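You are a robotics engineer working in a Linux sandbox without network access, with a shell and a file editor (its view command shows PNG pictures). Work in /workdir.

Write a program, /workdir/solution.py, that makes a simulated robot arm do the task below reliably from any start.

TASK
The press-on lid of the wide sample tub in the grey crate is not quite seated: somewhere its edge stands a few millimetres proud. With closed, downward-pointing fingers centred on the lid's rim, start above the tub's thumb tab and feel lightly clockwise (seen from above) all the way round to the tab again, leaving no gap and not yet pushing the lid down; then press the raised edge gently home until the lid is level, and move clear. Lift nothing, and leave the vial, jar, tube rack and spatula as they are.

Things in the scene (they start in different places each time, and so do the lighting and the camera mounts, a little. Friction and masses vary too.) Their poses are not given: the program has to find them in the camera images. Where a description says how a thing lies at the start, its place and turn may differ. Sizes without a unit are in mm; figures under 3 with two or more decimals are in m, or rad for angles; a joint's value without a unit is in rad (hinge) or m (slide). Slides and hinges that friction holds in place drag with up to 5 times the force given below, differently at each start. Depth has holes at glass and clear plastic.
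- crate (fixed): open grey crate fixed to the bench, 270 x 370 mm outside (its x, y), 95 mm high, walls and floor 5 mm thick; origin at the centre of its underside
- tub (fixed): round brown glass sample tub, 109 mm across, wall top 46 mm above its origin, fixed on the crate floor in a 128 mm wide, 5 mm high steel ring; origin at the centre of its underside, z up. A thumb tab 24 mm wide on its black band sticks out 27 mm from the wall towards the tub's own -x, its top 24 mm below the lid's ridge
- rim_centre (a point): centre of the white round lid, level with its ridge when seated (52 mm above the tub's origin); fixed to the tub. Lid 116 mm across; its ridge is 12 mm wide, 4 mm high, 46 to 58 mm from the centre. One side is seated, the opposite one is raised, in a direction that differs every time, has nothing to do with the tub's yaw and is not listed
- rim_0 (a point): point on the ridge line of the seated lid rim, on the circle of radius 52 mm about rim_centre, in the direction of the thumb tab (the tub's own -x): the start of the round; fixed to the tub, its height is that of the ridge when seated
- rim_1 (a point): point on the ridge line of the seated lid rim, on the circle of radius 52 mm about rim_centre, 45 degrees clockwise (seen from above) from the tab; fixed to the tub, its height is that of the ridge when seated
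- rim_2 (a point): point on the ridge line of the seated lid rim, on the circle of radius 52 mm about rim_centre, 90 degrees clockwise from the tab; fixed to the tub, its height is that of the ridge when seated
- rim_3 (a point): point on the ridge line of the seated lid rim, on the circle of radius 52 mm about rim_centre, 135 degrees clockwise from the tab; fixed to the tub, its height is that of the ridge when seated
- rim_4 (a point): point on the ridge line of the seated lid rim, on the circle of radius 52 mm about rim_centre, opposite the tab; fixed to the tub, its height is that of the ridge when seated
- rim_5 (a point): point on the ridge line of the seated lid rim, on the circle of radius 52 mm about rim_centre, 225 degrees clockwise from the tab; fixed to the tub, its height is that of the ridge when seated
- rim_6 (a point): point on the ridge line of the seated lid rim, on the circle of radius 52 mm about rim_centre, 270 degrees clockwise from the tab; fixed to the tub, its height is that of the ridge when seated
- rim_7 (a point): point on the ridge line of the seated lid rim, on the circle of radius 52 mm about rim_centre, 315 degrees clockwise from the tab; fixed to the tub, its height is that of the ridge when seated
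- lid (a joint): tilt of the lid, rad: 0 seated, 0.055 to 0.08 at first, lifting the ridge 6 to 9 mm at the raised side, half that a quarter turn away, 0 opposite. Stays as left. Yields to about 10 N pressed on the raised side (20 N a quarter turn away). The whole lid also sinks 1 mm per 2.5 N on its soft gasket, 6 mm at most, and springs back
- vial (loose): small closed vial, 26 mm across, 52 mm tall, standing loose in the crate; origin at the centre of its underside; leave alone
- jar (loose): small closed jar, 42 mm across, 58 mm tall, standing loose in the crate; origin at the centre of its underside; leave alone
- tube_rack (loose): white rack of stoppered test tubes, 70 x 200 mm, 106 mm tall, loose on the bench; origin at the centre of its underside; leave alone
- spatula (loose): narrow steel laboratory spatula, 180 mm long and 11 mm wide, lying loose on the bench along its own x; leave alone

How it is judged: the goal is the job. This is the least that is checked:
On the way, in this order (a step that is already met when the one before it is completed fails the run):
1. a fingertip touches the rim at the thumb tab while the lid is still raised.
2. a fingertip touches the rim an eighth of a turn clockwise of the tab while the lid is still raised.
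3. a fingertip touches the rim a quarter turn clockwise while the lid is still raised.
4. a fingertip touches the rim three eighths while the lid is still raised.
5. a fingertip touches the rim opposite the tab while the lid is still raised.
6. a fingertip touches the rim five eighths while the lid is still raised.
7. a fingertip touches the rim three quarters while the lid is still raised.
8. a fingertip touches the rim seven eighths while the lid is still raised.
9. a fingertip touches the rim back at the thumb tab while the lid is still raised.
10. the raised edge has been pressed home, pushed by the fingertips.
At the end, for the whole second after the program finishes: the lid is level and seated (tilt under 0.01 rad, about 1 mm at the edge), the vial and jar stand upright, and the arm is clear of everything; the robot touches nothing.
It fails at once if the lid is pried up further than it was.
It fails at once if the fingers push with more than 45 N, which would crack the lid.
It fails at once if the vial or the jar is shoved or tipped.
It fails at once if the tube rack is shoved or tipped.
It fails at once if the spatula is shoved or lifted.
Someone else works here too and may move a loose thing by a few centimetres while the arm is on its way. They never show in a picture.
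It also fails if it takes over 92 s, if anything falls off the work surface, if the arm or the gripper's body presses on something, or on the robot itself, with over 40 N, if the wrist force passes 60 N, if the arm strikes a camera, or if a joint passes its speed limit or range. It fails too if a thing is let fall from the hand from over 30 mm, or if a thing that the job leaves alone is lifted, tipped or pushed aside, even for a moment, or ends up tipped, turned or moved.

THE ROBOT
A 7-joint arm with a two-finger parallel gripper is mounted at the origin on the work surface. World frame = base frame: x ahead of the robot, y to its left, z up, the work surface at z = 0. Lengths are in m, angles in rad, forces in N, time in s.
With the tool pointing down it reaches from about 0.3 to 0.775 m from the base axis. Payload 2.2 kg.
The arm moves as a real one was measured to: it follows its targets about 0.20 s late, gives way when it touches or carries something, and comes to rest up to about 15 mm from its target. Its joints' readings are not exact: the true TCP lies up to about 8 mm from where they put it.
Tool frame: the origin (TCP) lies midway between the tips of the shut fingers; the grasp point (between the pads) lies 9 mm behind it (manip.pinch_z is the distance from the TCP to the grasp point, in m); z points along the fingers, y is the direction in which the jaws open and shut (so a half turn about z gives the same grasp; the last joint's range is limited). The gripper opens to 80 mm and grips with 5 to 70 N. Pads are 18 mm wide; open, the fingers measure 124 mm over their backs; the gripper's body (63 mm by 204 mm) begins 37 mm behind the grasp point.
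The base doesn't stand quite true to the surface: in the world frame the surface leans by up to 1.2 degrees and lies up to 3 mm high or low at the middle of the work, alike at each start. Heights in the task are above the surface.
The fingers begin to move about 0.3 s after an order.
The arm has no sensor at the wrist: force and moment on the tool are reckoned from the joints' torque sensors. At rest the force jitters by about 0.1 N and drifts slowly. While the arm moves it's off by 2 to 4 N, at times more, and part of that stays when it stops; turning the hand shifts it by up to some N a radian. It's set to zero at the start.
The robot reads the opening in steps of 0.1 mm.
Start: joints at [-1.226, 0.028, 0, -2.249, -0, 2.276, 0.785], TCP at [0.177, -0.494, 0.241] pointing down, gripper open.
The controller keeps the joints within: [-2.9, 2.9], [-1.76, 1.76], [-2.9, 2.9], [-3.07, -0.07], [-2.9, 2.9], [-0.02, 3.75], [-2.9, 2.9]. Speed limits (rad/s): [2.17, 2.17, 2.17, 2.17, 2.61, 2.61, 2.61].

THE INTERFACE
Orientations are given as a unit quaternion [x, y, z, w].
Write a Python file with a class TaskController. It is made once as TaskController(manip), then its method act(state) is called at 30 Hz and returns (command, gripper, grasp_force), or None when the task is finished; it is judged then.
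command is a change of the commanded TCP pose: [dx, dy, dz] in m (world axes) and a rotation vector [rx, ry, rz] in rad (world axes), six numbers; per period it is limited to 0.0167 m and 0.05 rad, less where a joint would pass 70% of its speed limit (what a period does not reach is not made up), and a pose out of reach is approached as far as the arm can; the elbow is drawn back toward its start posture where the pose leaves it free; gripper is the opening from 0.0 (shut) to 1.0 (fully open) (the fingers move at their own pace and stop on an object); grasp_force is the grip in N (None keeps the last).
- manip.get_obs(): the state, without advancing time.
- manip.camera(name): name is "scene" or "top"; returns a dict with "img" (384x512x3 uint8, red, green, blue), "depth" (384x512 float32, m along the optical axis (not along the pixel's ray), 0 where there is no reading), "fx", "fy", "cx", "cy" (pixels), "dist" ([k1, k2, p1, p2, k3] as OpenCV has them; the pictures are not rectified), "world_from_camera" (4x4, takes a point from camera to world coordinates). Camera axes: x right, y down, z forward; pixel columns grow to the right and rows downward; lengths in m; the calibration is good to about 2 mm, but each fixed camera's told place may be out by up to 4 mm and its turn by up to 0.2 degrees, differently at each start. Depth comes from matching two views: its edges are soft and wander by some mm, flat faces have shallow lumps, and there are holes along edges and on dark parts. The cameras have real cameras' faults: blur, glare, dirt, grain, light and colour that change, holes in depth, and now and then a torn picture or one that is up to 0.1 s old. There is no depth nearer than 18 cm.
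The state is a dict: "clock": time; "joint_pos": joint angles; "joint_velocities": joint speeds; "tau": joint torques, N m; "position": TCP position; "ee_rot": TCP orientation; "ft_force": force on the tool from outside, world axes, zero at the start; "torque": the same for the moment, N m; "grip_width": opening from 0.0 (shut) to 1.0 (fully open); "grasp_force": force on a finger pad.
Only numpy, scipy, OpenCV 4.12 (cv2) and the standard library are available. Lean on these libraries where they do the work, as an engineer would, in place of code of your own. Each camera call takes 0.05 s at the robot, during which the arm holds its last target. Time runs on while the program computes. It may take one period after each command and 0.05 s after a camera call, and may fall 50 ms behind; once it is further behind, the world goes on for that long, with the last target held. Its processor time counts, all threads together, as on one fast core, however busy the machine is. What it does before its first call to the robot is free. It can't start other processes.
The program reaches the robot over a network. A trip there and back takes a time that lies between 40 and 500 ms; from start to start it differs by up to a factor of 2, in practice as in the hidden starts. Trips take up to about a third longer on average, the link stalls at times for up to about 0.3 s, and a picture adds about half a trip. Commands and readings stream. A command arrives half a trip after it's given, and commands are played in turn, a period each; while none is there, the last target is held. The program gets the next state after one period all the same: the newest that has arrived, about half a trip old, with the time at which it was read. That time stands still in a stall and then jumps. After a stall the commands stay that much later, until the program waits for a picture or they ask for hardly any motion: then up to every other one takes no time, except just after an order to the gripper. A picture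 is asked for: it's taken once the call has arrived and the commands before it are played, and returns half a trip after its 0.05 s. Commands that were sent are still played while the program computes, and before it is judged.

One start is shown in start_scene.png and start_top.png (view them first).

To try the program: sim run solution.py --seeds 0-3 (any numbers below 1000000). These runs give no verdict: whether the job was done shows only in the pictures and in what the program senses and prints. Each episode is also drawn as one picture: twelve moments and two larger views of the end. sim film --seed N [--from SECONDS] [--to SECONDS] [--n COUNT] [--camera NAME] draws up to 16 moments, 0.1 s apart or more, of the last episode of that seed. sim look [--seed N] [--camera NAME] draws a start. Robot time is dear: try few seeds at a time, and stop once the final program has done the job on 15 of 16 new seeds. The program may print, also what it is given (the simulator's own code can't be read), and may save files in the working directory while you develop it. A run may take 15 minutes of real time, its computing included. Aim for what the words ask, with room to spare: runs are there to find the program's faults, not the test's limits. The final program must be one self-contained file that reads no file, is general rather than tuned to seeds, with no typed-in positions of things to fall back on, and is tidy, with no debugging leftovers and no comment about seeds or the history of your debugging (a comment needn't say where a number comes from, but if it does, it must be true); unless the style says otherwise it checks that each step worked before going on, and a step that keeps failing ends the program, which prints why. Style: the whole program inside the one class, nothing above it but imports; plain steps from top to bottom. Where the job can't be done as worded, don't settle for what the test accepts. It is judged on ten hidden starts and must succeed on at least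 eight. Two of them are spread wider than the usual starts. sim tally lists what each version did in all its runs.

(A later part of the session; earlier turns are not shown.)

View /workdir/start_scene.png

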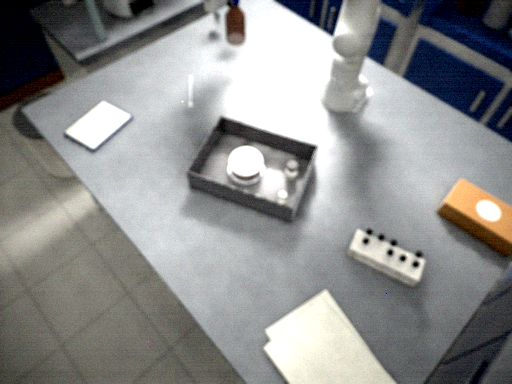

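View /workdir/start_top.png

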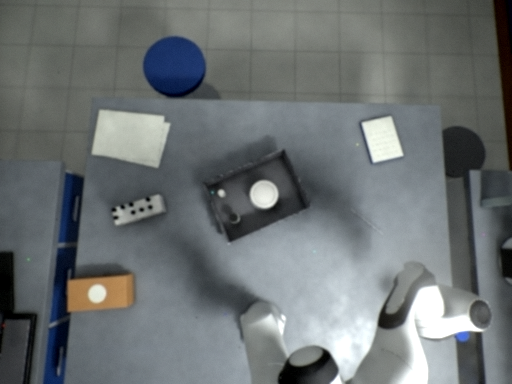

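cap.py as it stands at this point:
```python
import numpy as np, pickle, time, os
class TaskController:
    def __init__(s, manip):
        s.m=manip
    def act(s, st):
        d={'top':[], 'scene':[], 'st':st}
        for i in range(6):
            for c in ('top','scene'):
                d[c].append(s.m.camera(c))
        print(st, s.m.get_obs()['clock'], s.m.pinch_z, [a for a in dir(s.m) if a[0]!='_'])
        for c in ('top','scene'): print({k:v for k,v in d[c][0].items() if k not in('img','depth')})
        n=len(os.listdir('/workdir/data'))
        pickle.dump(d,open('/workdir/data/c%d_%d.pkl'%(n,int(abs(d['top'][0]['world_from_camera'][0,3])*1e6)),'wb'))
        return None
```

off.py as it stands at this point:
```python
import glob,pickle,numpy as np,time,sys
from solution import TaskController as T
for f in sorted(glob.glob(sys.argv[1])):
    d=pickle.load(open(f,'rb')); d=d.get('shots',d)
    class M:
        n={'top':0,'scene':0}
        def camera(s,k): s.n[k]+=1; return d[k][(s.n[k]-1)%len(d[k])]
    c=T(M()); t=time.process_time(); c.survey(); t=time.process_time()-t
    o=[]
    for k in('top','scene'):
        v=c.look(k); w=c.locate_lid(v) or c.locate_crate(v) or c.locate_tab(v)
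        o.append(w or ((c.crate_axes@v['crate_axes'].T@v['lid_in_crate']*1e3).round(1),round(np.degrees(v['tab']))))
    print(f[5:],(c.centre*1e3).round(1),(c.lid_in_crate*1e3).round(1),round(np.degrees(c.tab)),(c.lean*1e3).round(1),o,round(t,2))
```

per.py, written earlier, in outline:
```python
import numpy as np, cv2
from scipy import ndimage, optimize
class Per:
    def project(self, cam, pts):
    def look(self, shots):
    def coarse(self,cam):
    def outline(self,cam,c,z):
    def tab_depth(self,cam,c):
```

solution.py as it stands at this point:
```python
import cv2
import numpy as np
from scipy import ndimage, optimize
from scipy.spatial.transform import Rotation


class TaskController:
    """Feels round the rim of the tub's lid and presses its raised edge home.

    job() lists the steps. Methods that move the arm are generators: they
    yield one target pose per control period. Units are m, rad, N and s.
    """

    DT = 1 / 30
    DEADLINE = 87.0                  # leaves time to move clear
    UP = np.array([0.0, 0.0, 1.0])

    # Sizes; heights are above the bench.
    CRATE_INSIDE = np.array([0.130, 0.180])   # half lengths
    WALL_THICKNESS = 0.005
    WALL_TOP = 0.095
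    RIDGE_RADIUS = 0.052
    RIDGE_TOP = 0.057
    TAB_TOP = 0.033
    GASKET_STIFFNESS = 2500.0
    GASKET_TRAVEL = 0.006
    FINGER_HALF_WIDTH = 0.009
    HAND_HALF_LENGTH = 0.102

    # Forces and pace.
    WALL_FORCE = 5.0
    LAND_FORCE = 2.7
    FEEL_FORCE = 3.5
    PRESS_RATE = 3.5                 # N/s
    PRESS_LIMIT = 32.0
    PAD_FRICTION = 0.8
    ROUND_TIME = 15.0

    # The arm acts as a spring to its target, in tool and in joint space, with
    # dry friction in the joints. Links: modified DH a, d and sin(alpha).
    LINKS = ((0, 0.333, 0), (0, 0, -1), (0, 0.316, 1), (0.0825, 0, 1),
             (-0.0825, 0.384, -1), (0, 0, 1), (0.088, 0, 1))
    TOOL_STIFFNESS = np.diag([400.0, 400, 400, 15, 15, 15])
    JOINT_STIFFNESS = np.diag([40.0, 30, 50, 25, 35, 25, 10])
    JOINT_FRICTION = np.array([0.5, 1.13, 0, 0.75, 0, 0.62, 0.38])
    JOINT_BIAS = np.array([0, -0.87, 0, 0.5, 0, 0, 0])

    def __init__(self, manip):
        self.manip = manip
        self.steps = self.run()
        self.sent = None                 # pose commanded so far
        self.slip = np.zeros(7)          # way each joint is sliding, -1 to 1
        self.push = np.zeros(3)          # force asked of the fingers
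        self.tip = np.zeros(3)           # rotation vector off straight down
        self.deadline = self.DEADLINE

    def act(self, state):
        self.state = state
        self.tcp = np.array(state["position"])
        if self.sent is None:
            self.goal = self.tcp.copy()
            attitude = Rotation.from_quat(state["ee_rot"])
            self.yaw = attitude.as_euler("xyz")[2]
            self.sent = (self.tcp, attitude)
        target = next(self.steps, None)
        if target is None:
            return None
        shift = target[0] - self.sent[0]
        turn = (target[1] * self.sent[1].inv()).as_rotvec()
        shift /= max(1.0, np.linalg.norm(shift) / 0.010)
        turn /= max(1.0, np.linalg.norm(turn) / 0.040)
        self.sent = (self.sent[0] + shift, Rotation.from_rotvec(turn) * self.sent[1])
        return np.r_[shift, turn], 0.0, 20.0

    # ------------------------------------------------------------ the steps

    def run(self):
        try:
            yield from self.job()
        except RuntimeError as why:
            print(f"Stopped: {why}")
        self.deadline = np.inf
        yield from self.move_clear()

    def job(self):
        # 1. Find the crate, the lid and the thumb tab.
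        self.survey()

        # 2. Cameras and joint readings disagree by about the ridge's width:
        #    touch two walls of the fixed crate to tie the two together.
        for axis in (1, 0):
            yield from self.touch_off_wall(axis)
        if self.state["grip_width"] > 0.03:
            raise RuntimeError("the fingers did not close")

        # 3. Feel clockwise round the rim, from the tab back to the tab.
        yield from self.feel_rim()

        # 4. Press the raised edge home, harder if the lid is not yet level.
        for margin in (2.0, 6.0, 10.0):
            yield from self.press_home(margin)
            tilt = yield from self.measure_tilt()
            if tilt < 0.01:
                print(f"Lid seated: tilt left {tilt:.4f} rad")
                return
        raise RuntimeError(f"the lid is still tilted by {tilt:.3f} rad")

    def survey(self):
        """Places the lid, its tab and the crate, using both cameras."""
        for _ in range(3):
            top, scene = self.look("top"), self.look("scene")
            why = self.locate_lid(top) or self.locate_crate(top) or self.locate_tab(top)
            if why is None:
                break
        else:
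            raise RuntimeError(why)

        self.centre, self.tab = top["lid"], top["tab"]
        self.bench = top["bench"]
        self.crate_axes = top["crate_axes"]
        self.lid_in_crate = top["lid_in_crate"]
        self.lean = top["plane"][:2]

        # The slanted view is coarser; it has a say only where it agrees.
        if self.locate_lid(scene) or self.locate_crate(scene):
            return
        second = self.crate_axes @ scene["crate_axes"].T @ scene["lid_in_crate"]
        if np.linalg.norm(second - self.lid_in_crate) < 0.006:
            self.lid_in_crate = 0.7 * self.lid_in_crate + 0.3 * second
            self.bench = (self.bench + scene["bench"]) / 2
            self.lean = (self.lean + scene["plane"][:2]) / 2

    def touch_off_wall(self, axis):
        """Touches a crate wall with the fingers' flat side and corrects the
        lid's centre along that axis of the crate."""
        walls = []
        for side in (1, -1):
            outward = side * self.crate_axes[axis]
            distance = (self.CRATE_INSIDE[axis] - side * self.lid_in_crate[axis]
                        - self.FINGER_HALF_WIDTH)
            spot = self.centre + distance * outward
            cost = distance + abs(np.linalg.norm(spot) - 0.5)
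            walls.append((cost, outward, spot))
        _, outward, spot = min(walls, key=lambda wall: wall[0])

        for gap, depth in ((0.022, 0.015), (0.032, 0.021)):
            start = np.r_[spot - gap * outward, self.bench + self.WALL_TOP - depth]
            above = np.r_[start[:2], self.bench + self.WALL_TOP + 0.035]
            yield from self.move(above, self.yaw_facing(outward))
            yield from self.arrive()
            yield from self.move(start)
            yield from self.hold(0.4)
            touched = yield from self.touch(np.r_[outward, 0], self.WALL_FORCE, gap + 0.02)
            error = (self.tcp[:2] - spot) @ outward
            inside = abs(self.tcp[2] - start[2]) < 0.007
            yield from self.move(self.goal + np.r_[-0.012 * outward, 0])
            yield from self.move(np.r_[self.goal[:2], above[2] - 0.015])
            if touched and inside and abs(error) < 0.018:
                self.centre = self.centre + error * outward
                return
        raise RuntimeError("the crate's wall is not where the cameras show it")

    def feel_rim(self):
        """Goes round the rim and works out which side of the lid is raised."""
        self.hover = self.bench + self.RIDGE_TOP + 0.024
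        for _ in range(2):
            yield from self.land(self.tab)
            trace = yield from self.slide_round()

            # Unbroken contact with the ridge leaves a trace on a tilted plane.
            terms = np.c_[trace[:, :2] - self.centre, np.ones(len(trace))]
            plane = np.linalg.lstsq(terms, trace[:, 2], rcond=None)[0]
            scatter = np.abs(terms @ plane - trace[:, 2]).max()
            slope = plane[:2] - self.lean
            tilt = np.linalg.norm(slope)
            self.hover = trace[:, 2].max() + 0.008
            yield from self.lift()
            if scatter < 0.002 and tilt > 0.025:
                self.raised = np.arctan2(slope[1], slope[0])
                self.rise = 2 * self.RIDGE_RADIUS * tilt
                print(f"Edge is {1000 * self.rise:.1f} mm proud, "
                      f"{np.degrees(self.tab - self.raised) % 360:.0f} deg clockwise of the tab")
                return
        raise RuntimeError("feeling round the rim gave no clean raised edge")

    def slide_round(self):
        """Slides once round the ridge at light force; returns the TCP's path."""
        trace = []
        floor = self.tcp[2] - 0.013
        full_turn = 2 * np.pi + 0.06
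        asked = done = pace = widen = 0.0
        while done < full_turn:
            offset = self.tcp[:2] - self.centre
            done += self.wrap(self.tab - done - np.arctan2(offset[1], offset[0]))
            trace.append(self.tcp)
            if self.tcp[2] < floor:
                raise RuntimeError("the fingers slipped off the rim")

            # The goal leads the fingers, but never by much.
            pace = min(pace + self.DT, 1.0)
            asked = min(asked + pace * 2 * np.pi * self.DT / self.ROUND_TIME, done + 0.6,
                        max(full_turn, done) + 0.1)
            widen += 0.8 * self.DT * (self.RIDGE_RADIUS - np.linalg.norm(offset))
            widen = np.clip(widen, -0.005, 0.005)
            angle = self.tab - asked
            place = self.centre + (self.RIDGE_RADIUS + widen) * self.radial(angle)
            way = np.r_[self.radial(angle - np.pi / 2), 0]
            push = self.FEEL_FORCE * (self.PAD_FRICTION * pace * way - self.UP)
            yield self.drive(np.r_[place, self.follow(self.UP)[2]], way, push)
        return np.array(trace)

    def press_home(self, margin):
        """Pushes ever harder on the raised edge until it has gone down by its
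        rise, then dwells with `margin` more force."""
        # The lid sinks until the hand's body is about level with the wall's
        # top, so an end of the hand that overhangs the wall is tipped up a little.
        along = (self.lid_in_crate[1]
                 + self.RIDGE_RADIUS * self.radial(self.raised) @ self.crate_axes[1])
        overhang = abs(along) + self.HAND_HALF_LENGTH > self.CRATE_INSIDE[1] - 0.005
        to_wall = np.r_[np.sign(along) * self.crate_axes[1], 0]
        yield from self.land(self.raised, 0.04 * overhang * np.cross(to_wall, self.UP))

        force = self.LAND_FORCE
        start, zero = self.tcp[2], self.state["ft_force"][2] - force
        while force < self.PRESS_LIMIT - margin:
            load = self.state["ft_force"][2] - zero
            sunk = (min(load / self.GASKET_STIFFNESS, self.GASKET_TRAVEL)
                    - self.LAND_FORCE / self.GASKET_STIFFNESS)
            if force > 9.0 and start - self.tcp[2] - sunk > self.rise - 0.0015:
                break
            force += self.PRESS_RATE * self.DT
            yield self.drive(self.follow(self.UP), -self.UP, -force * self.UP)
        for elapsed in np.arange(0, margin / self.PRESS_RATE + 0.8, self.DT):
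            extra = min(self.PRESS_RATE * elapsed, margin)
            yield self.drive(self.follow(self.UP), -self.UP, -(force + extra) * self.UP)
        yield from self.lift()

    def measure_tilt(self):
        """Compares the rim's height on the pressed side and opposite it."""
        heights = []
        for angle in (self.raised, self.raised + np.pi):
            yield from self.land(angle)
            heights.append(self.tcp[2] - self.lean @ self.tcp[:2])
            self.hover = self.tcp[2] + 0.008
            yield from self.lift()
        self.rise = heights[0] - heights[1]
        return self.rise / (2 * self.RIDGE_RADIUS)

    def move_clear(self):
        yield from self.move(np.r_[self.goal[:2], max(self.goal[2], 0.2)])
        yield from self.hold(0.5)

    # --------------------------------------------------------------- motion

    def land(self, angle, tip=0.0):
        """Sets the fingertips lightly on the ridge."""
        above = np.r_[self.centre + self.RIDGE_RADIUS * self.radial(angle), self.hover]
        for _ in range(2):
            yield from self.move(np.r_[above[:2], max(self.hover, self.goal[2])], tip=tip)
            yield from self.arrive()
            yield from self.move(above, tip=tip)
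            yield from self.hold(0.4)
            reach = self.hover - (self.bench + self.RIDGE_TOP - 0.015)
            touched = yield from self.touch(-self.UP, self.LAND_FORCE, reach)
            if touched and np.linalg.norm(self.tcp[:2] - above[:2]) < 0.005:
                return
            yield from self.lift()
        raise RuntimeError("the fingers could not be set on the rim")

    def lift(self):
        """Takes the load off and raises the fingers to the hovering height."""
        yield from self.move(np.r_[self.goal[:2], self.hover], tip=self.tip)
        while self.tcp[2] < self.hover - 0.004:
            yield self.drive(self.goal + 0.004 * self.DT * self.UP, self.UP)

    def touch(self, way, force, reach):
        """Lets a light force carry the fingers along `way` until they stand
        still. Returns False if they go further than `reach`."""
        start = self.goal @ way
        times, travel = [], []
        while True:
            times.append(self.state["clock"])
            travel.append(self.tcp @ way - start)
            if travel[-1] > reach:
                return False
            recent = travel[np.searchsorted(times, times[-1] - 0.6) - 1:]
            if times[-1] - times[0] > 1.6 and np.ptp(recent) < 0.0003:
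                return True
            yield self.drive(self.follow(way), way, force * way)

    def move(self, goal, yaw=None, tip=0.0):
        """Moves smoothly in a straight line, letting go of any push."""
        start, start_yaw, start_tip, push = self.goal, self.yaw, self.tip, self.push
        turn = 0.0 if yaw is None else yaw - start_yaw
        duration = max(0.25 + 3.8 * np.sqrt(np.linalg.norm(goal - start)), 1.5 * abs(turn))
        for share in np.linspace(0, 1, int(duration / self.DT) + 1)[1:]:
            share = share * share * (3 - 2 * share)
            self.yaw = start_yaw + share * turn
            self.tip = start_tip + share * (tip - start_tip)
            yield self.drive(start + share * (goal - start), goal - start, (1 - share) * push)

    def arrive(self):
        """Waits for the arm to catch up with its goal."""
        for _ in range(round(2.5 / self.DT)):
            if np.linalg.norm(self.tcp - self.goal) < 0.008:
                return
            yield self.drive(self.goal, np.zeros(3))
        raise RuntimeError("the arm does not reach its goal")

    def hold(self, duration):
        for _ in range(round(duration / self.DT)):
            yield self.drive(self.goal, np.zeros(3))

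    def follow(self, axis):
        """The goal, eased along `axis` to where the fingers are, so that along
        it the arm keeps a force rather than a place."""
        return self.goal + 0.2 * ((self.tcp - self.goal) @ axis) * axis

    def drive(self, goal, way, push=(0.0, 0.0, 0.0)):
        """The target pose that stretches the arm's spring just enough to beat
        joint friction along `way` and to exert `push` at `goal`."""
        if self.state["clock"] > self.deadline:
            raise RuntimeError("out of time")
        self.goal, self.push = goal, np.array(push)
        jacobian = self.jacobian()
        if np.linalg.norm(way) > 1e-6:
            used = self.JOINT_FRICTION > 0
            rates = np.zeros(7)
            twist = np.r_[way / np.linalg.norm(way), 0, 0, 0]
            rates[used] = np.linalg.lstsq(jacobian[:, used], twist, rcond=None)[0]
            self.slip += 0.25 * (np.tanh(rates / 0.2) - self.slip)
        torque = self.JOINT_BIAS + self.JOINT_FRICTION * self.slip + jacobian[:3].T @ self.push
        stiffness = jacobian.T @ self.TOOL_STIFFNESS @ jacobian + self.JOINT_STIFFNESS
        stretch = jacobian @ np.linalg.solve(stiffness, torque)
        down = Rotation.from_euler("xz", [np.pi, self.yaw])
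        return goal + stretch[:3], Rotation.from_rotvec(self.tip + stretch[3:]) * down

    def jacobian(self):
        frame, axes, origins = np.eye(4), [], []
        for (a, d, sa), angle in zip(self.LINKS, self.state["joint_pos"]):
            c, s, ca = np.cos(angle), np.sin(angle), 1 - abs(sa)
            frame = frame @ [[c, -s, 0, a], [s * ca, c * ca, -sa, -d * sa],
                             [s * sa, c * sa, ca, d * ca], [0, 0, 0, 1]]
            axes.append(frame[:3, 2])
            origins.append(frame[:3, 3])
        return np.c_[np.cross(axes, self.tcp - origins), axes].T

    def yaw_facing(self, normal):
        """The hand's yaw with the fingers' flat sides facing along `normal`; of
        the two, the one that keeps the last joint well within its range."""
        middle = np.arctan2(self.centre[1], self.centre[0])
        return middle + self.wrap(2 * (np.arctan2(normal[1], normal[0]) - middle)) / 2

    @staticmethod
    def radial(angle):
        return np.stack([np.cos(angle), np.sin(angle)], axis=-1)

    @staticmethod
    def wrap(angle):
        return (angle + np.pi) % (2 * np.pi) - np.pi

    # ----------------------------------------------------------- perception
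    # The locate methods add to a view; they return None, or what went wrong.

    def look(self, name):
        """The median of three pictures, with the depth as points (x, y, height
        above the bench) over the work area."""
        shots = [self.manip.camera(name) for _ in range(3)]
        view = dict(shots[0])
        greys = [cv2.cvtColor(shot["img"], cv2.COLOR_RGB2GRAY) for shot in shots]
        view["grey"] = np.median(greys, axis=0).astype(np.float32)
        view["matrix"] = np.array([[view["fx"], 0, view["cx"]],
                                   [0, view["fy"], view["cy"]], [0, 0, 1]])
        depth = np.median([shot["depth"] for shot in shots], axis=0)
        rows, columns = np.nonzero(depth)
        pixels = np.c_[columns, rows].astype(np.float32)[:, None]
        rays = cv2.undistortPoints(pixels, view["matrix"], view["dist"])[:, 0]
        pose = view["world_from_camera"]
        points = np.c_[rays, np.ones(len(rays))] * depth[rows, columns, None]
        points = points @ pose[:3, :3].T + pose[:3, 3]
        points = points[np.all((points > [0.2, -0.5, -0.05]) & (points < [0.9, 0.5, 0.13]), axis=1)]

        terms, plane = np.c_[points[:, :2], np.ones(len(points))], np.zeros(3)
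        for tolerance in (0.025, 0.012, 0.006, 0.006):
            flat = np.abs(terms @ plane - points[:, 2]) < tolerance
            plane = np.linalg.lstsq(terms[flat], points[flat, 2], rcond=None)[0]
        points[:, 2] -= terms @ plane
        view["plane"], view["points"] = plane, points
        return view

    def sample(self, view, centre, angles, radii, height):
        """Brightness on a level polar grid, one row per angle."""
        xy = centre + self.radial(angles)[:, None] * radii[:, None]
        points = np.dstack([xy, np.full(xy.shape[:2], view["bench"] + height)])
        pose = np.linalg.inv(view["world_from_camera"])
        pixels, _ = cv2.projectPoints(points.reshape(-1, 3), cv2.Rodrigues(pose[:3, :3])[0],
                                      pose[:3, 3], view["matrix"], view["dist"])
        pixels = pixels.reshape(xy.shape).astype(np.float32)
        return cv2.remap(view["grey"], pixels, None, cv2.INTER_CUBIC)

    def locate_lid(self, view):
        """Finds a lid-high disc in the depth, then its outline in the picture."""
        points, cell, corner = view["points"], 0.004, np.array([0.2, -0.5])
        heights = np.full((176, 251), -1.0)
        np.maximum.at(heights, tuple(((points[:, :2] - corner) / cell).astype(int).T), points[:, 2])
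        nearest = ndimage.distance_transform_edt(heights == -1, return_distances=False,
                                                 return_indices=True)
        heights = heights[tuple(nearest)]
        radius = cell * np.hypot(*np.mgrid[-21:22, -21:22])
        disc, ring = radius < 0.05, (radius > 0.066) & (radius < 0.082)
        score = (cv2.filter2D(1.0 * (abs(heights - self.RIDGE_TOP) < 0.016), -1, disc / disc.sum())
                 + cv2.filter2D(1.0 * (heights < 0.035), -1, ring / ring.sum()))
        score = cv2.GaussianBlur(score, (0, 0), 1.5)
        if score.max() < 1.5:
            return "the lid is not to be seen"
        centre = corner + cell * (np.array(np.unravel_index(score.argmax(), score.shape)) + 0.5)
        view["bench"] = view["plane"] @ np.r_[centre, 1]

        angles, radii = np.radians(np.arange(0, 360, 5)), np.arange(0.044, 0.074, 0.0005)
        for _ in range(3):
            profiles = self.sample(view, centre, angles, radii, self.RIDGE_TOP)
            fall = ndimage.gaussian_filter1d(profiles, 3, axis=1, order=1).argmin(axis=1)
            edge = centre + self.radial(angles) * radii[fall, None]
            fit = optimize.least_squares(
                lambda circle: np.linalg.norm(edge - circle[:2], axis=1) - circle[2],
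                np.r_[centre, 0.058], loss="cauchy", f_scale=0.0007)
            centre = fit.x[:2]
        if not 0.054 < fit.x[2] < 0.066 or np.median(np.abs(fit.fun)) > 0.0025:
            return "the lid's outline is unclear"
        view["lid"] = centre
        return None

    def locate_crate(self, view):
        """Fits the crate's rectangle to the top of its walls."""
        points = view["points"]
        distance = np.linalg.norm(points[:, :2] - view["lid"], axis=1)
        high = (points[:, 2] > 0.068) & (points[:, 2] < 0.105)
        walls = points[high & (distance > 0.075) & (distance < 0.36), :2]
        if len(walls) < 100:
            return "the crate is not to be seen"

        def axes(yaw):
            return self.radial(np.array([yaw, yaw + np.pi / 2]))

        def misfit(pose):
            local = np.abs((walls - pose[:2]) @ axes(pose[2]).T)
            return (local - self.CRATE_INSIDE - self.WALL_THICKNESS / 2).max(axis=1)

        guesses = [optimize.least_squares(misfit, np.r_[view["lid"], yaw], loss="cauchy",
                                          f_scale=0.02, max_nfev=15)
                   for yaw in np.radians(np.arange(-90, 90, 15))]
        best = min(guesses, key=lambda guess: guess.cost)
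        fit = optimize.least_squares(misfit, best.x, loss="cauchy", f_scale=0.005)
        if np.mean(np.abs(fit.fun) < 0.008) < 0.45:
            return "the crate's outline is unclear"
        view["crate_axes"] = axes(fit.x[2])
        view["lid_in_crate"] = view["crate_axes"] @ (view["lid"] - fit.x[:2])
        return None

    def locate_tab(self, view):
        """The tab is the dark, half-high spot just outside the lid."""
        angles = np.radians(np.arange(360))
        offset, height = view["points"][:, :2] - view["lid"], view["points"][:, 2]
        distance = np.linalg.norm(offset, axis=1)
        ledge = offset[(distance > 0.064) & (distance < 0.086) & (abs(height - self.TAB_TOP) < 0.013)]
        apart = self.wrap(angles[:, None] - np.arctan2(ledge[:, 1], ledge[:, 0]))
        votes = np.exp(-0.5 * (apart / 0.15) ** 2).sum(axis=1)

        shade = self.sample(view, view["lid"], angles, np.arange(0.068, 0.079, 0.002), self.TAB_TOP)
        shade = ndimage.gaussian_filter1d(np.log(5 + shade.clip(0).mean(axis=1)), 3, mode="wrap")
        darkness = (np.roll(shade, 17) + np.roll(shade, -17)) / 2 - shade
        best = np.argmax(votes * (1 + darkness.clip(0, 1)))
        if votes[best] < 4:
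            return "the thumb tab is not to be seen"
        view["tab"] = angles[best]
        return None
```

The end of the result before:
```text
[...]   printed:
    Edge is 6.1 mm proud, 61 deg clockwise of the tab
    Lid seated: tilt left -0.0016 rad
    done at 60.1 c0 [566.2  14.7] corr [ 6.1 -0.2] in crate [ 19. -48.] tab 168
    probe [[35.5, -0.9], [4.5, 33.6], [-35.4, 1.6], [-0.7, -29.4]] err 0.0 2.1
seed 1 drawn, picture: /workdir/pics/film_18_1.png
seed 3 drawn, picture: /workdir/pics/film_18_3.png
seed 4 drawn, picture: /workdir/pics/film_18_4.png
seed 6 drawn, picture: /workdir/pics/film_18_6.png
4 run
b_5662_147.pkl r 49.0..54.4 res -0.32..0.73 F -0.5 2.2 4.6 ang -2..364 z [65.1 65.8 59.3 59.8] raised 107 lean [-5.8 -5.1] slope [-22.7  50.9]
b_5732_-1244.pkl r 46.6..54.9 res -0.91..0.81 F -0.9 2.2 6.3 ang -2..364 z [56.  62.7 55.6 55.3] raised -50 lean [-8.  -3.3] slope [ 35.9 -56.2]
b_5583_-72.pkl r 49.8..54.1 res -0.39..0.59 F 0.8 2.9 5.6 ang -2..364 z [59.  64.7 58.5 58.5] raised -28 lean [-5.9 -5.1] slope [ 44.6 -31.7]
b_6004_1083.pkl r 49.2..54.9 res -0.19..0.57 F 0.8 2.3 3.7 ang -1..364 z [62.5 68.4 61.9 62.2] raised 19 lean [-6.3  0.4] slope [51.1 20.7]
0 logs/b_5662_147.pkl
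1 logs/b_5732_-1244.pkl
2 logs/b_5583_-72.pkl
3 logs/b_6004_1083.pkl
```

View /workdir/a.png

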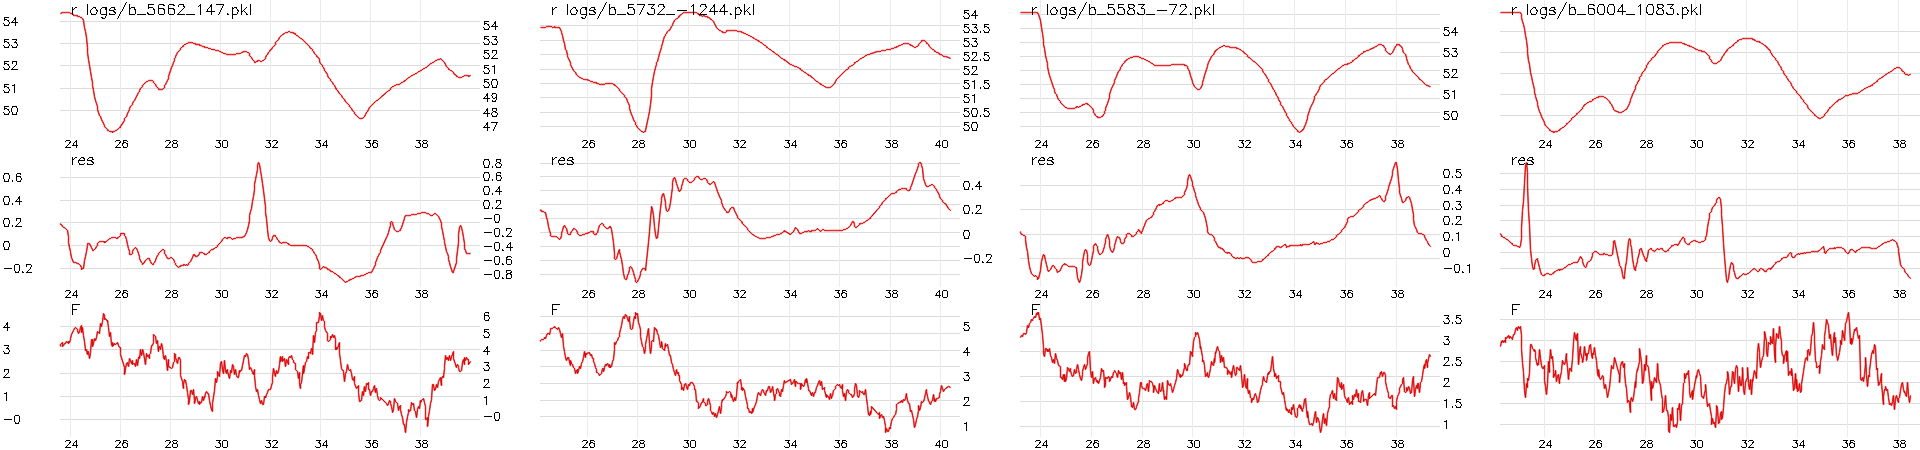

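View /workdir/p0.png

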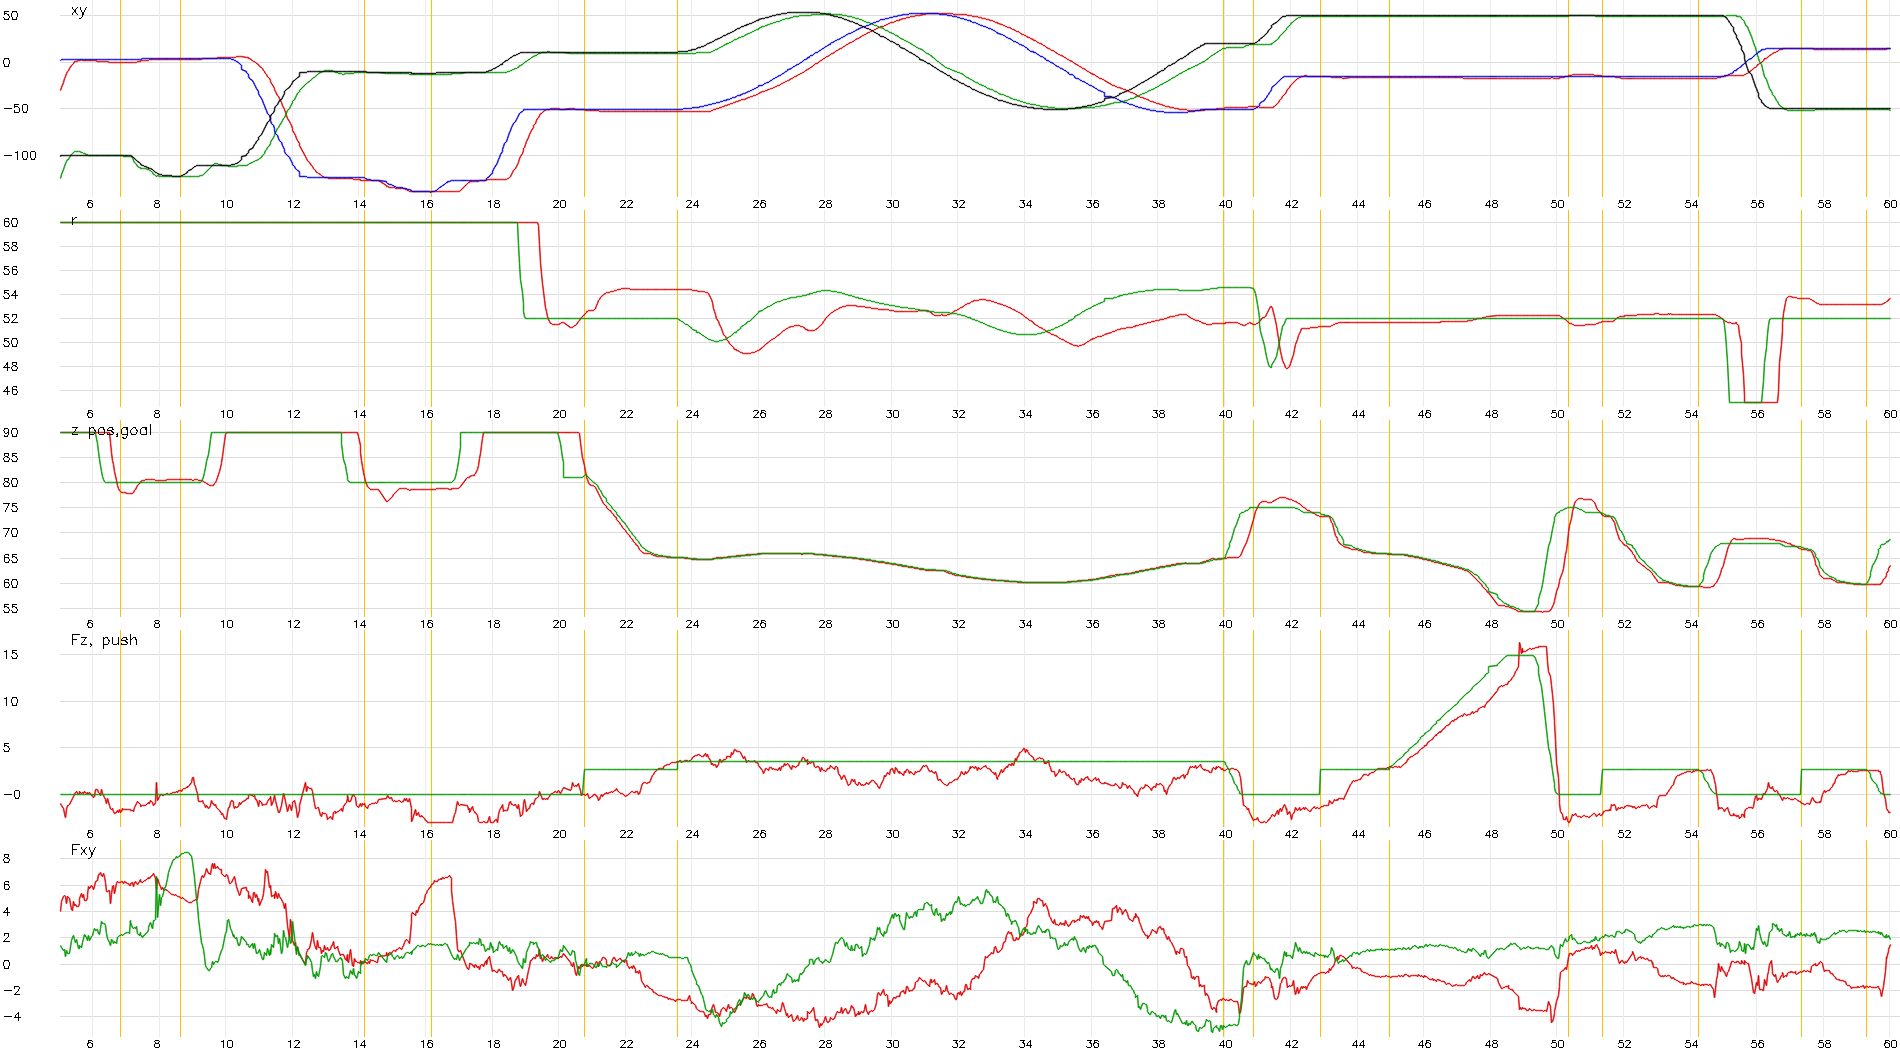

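```bash
cd /workdir; python3 - <<'E'
s=open('solution.py').read()
def rep(a,b,n=1):
    global s
    assert s.count(a)==n,(a,s.count(a)); s=s.replace(a,b)
a=s.index('        for _ in range(3):\n            top, scene'); b=s.index('    def touch_off_wall')
s=s[:a]+'''        for _ in range(3):
            views = [self.look("top"), self.look("scene")]
            faults = [self.locate_lid(view) or self.locate_crate(view) or self.locate_tab(view)
                      for view in views]
            views = [view for view, fault in zip(views, faults) if fault is None]
            if views:
                break
        else:
            raise RuntimeError(faults[0])

        # The slanted view is the coarser one; it has a say where it agrees
        # with the view from the top, or where that one fails.
        best, other = views[0], views[-1]
        self.centre, self.tab, self.crate_axes = best["lid"], best["tab"], best["crate_axes"]
        self.bench = (best["bench"] + other["bench"]) / 2
        self.lean = (best["plane"][:2] + other["plane"][:2]) / 2
        self.lid_in_crate = best["lid_in_crate"]
        second = self.crate_axes @ other["crate_axes"].T @ other["lid_in_crate"]
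        if np.linalg.norm(second - self.lid_in_crate) < 0.006:
            self.lid_in_crate = 0.7 * self.lid_in_crate + 0.3 * second

'''+s[b:]
rep("np.argmax(votes * (1 + darkness.clip(0, 1)))","np.argmax(votes * (0.4 + darkness.clip(0)))")
rep("PAD_FRICTION = 0.8","PAD_FRICTION = 1.0")
rep("DEADLINE = 87.0","DEADLINE = 86.0")
rep('''            widen += 0.8 * self.DT * (self.RIDGE_RADIUS - np.linalg.norm(offset))
            widen = np.clip(widen, -0.005, 0.005)
''','''            if done > 0.05:
                widen += 0.8 * self.DT * (self.RIDGE_RADIUS - np.linalg.norm(offset))
                widen = np.clip(widen, -0.005, 0.005)
''')
open('solution.py','w').write(s)
E
cat > cap.py <<'E'
import pickle
class TaskController:
    def __init__(s, manip): s.m=manip
    def act(s, st):
        d={c:[s.m.camera(c) for i in range(3)] for c in('top','scene')}
        pickle.dump(d,open('/workdir/data/d_%d.pkl'%int(abs(d['top'][0]['world_from_camera'][0,3])*1e6),'wb'))
E
sim run cap.py --seeds 20-43 | tail -1; python3 off.py 'data/*'
cat > v3.py <<'E'
import glob,pickle,numpy as np,cv2,sys
from solution import TaskController as T
from per import Per
ims=[]
for f in sorted(glob.glob(sys.argv[1])):
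    d=pickle.load(open(f,'rb')); d=d.get('shots',d)
    class M:
        n={'top':0,'scene':0}
        def camera(s,k): s.n[k]+=1; return d[k][(s.n[k]-1)%len(d[k])]
    c=T(M()); c.survey(); v=c.look('top')
    g=np.mgrid[.11:-.11:240j,.11:-.11:240j]; P=np.dstack([g[0]+c.centre[0],g[1]+c.centre[1],g[0]*0+c.bench+.033])
    im=cv2.remap(v['grey'],Per().project(v,P),None,cv2.INTER_CUBIC); im=np.log(im.clip(1)+5); im=cv2.cvtColor(((im-im.min())/np.ptp(im)*255).astype('u1'),cv2.COLOR_GRAY2BGR)
    px=lambda r:tuple((120-r*c.radial(c.tab)[::-1]*240/.22).astype(int).tolist())
    cv2.line(im,px(.02),px(.055),(0,0,255),1);cv2.line(im,px(.088),px(.105),(0,0,255),1); cv2.putText(im,f[5:-4],(2,12),0,.4,(0,255,255)); ims.append(im)
while len(ims)%8: ims.append(ims[0]*0)
cv2.imwrite('a.png',np.vstack([np.hstack(ims[i:i+8]) for i in range(0,len(ims),8)]))
E
python3 v3.py 'data/*'
```

View /workdir/a.png

```text
24 run
c0_346481.pkl [558.2  -7.2] [-17.  -56.4] 146 [-6.  -5.1] [(array([-16.9, -56.5]), 147), (array([-16., -56.]), 146)] 0.64
c1_333209.pkl [601.7   2. ] [  2.8 -43.1] 145 [-4.8 -2.4] [(array([  2.4, -42.9]), 145), (array([  3.9, -44.4]), 141)] 0.66
c2_323511.pkl [600.5 108.3] [ -9.2 -56.7] 191 [-6.3  0.3] [(array([ -8.7, -56. ]), 192), (array([ -9.8, -56.4]), 186)] 0.65
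c3_338379.pkl [626.5 -76. ] [ 12.5 -35.2] 180 [-8.1 -2.4] [(array([ 12.8, -34.4]), 181), (array([ 13. , -34.5]), 177)] 0.66
c4_324188.pkl [ 573.1 -124.5] [  4.6 -59.5] 141 [-8.1 -3.4] [(array([  4. , -59.6]), 143), (array([  6.3, -61.3]), 138)] 0.65
c5_360420.pkl [566.2  14.8] [ 19.8 -48.2] 166 [-5.9 -5.1] [(array([ 19.3, -47.6]), 167), (array([ 19.4, -49.2]), 164)] 0.68
c6_332362.pkl [540.7  -1.6] [-18.4 -59.5] 118 [-7.6 -4.1] [(array([-18.4, -58.3]), 119), (array([-20.1, -60.7]), 113)] 0.65
c7_320690.pkl [622.9 -33.4] [ -7.4 -35.9] 182 [-5.5 -4.6] [(array([ -7.3, -36.9]), 183), (array([ -7. , -44.1]), 178)] 0.62
d_322234.pkl [627.2 -33. ] [ 12.7 -61.1] 199 [-6.1 -1.9] [(array([ 13.7, -60.3]), 199), (array([ 10.4, -63. ]), 195)] 0.69
d_328138.pkl [469.  -41.9] [ -2.2 -31.7] 238 [-6.4 -2.9] [(array([ -2.2, -31.7]), 238), "the lid's outline is unclear"] 0.48
d_330199.pkl [595.   40.4] [ -8.1 -56.9] 153 [-6.8 -3. ] [(array([ -7.8, -56.4]), 153), (array([ -8.8, -57.9]), 146)] 0.7
d_330679.pkl [539.9 -93. ] [-20.  -68.5] 184 [-8.  -4.7] [(array([-20.2, -66.9]), 184), (array([-19.4, -72.3]), 227)] 0.66
d_331558.pkl [ 459.7 -171.1] [ 19.5 -74.7] 157 [-6.8 -5.8] [(array([ 19.5, -74. ]), 157), (array([ 19.4, -76.4]), 153)] 0.69
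d_332642.pkl [477.4   3.6] [ 16.5 -40. ] 146 [-7.2 -7. ] [(array([ 16.5, -40. ]), 146), "the lid's outline is unclear"] 0.55
d_333115.pkl [524.4 -48.3] [-17.6 -33. ] 196 [-6.6 -5.1] [(array([-17.9, -32.1]), 196), (array([-17.1, -35.2]), 255)] 0.71
d_333342.pkl [ 534.5 -267.6] [  6.8 -76.2] 137 [-5.6 -4.3] [(array([  7.1, -76. ]), 137), (array([  6.3, -76.6]), 128)] 0.64
d_335015.pkl [547.3  26. ] [ -0.1 -41.6] 212 [-6.2 -4.8] [(array([  0. , -41.2]), 212), (array([ -0.3, -42.7]), 208)] 0.68
d_337155.pkl [494.2 -93.7] [  9.9 -37.5] 130 [-8.6 -5.1] [(array([  8.9, -36.9]), 130), (array([ 12.1, -38.9]), 127)] 0.65
d_339383.pkl [514.8 -37.1] [  9.  -34.8] 140 [-8.4 -3.4] [(array([  8.7, -34.1]), 140), (array([  9.9, -36.2]), 135)] 0.67
d_339445.pkl [488.1  42.3] [  3.8 -41.6] 139 [-6.  -5.3] [(array([  3.3, -41.4]), 139), (array([  4.9, -42.2]), 133)] 0.66
d_345375.pkl [ 646.3 -104.9] [  2.1 -52.4] 147 [-7.4 -5.3] [(array([  1.7, -51.8]), 147), (array([  3.1, -53.7]), 144)] 0.66
d_345597.pkl [609.6  74. ] [  6.1 -39.1] 149 [-5.9 -3.2] [(array([  6.3, -38.2]), 149), (array([  5.9, -41. ]), 149)] 0.65
d_347905.pkl [648.9  28. ] [  7.7 -32.1] 197 [-8.5 -2.9] [(array([  7.6, -31.5]), 197), (array([  8. , -33.3]), 193)] 0.65
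d_349296.pkl [ 582.2 -115.3] [-17.3 -76.5] 208 [-5.9 -3.7] [(array([-17.4, -75. ]), 208), (array([-17., -80.]), 202)] 0.67
d_351350.pkl [476.1 -45.9] [  7.  -52.2] 195 [-8.8 -4.6] [(array([  6.4, -52.2]), 195), (array([  8.3, -51.9]), 253)] 0.63
d_353183.pkl [493.4 -93.6] [  3.1 -60.6] 172 [-8.7 -3.4] [(array([  3.1, -59.3]), 172), (array([  3. , -63.6]), 168)] 0.66
d_354281.pkl [635.8  -6.5] [  5.2 -31.6] 136 [-3.9 -1.4] [(array([  4.7, -30.6]), 136), (array([  6.2, -34. ]), 137)] 0.67
d_354823.pkl [589. -35.] [ -3.6 -73.8] 232 [-7.  -6.3] [(array([ -3.1, -72.4]), 232), (array([ -4.7, -77.1]), 230)] 0.68
d_355283.pkl [556.3 123.7] [-18.9 -62.2] 224 [-7.6 -1.4] [(array([-18.4, -61.6]), 224), (array([-20.3, -63.6]), 64)] 0.67
d_356762.pkl [ 470.  -165.2] [  4.  -65.4] 164 [-7.3 -2.7] [(array([  4.2, -65.3]), 164), (array([  3.6, -65.8]), 161)] 0.62
d_357382.pkl [ 557.9 -175.9] [-13.6 -75.8] 150 [-6.8 -4.6] [(array([-14.2, -76.2]), 150), (array([-12.3, -75. ]), 156)] 0.65
d_360902.pkl [477.  -68.3] [ 12.7 -51. ] 165 [-8.4 -3.1] [(array([ 12. , -49.8]), 165), (array([ 14.6, -53.8]), 159)] 0.68
```

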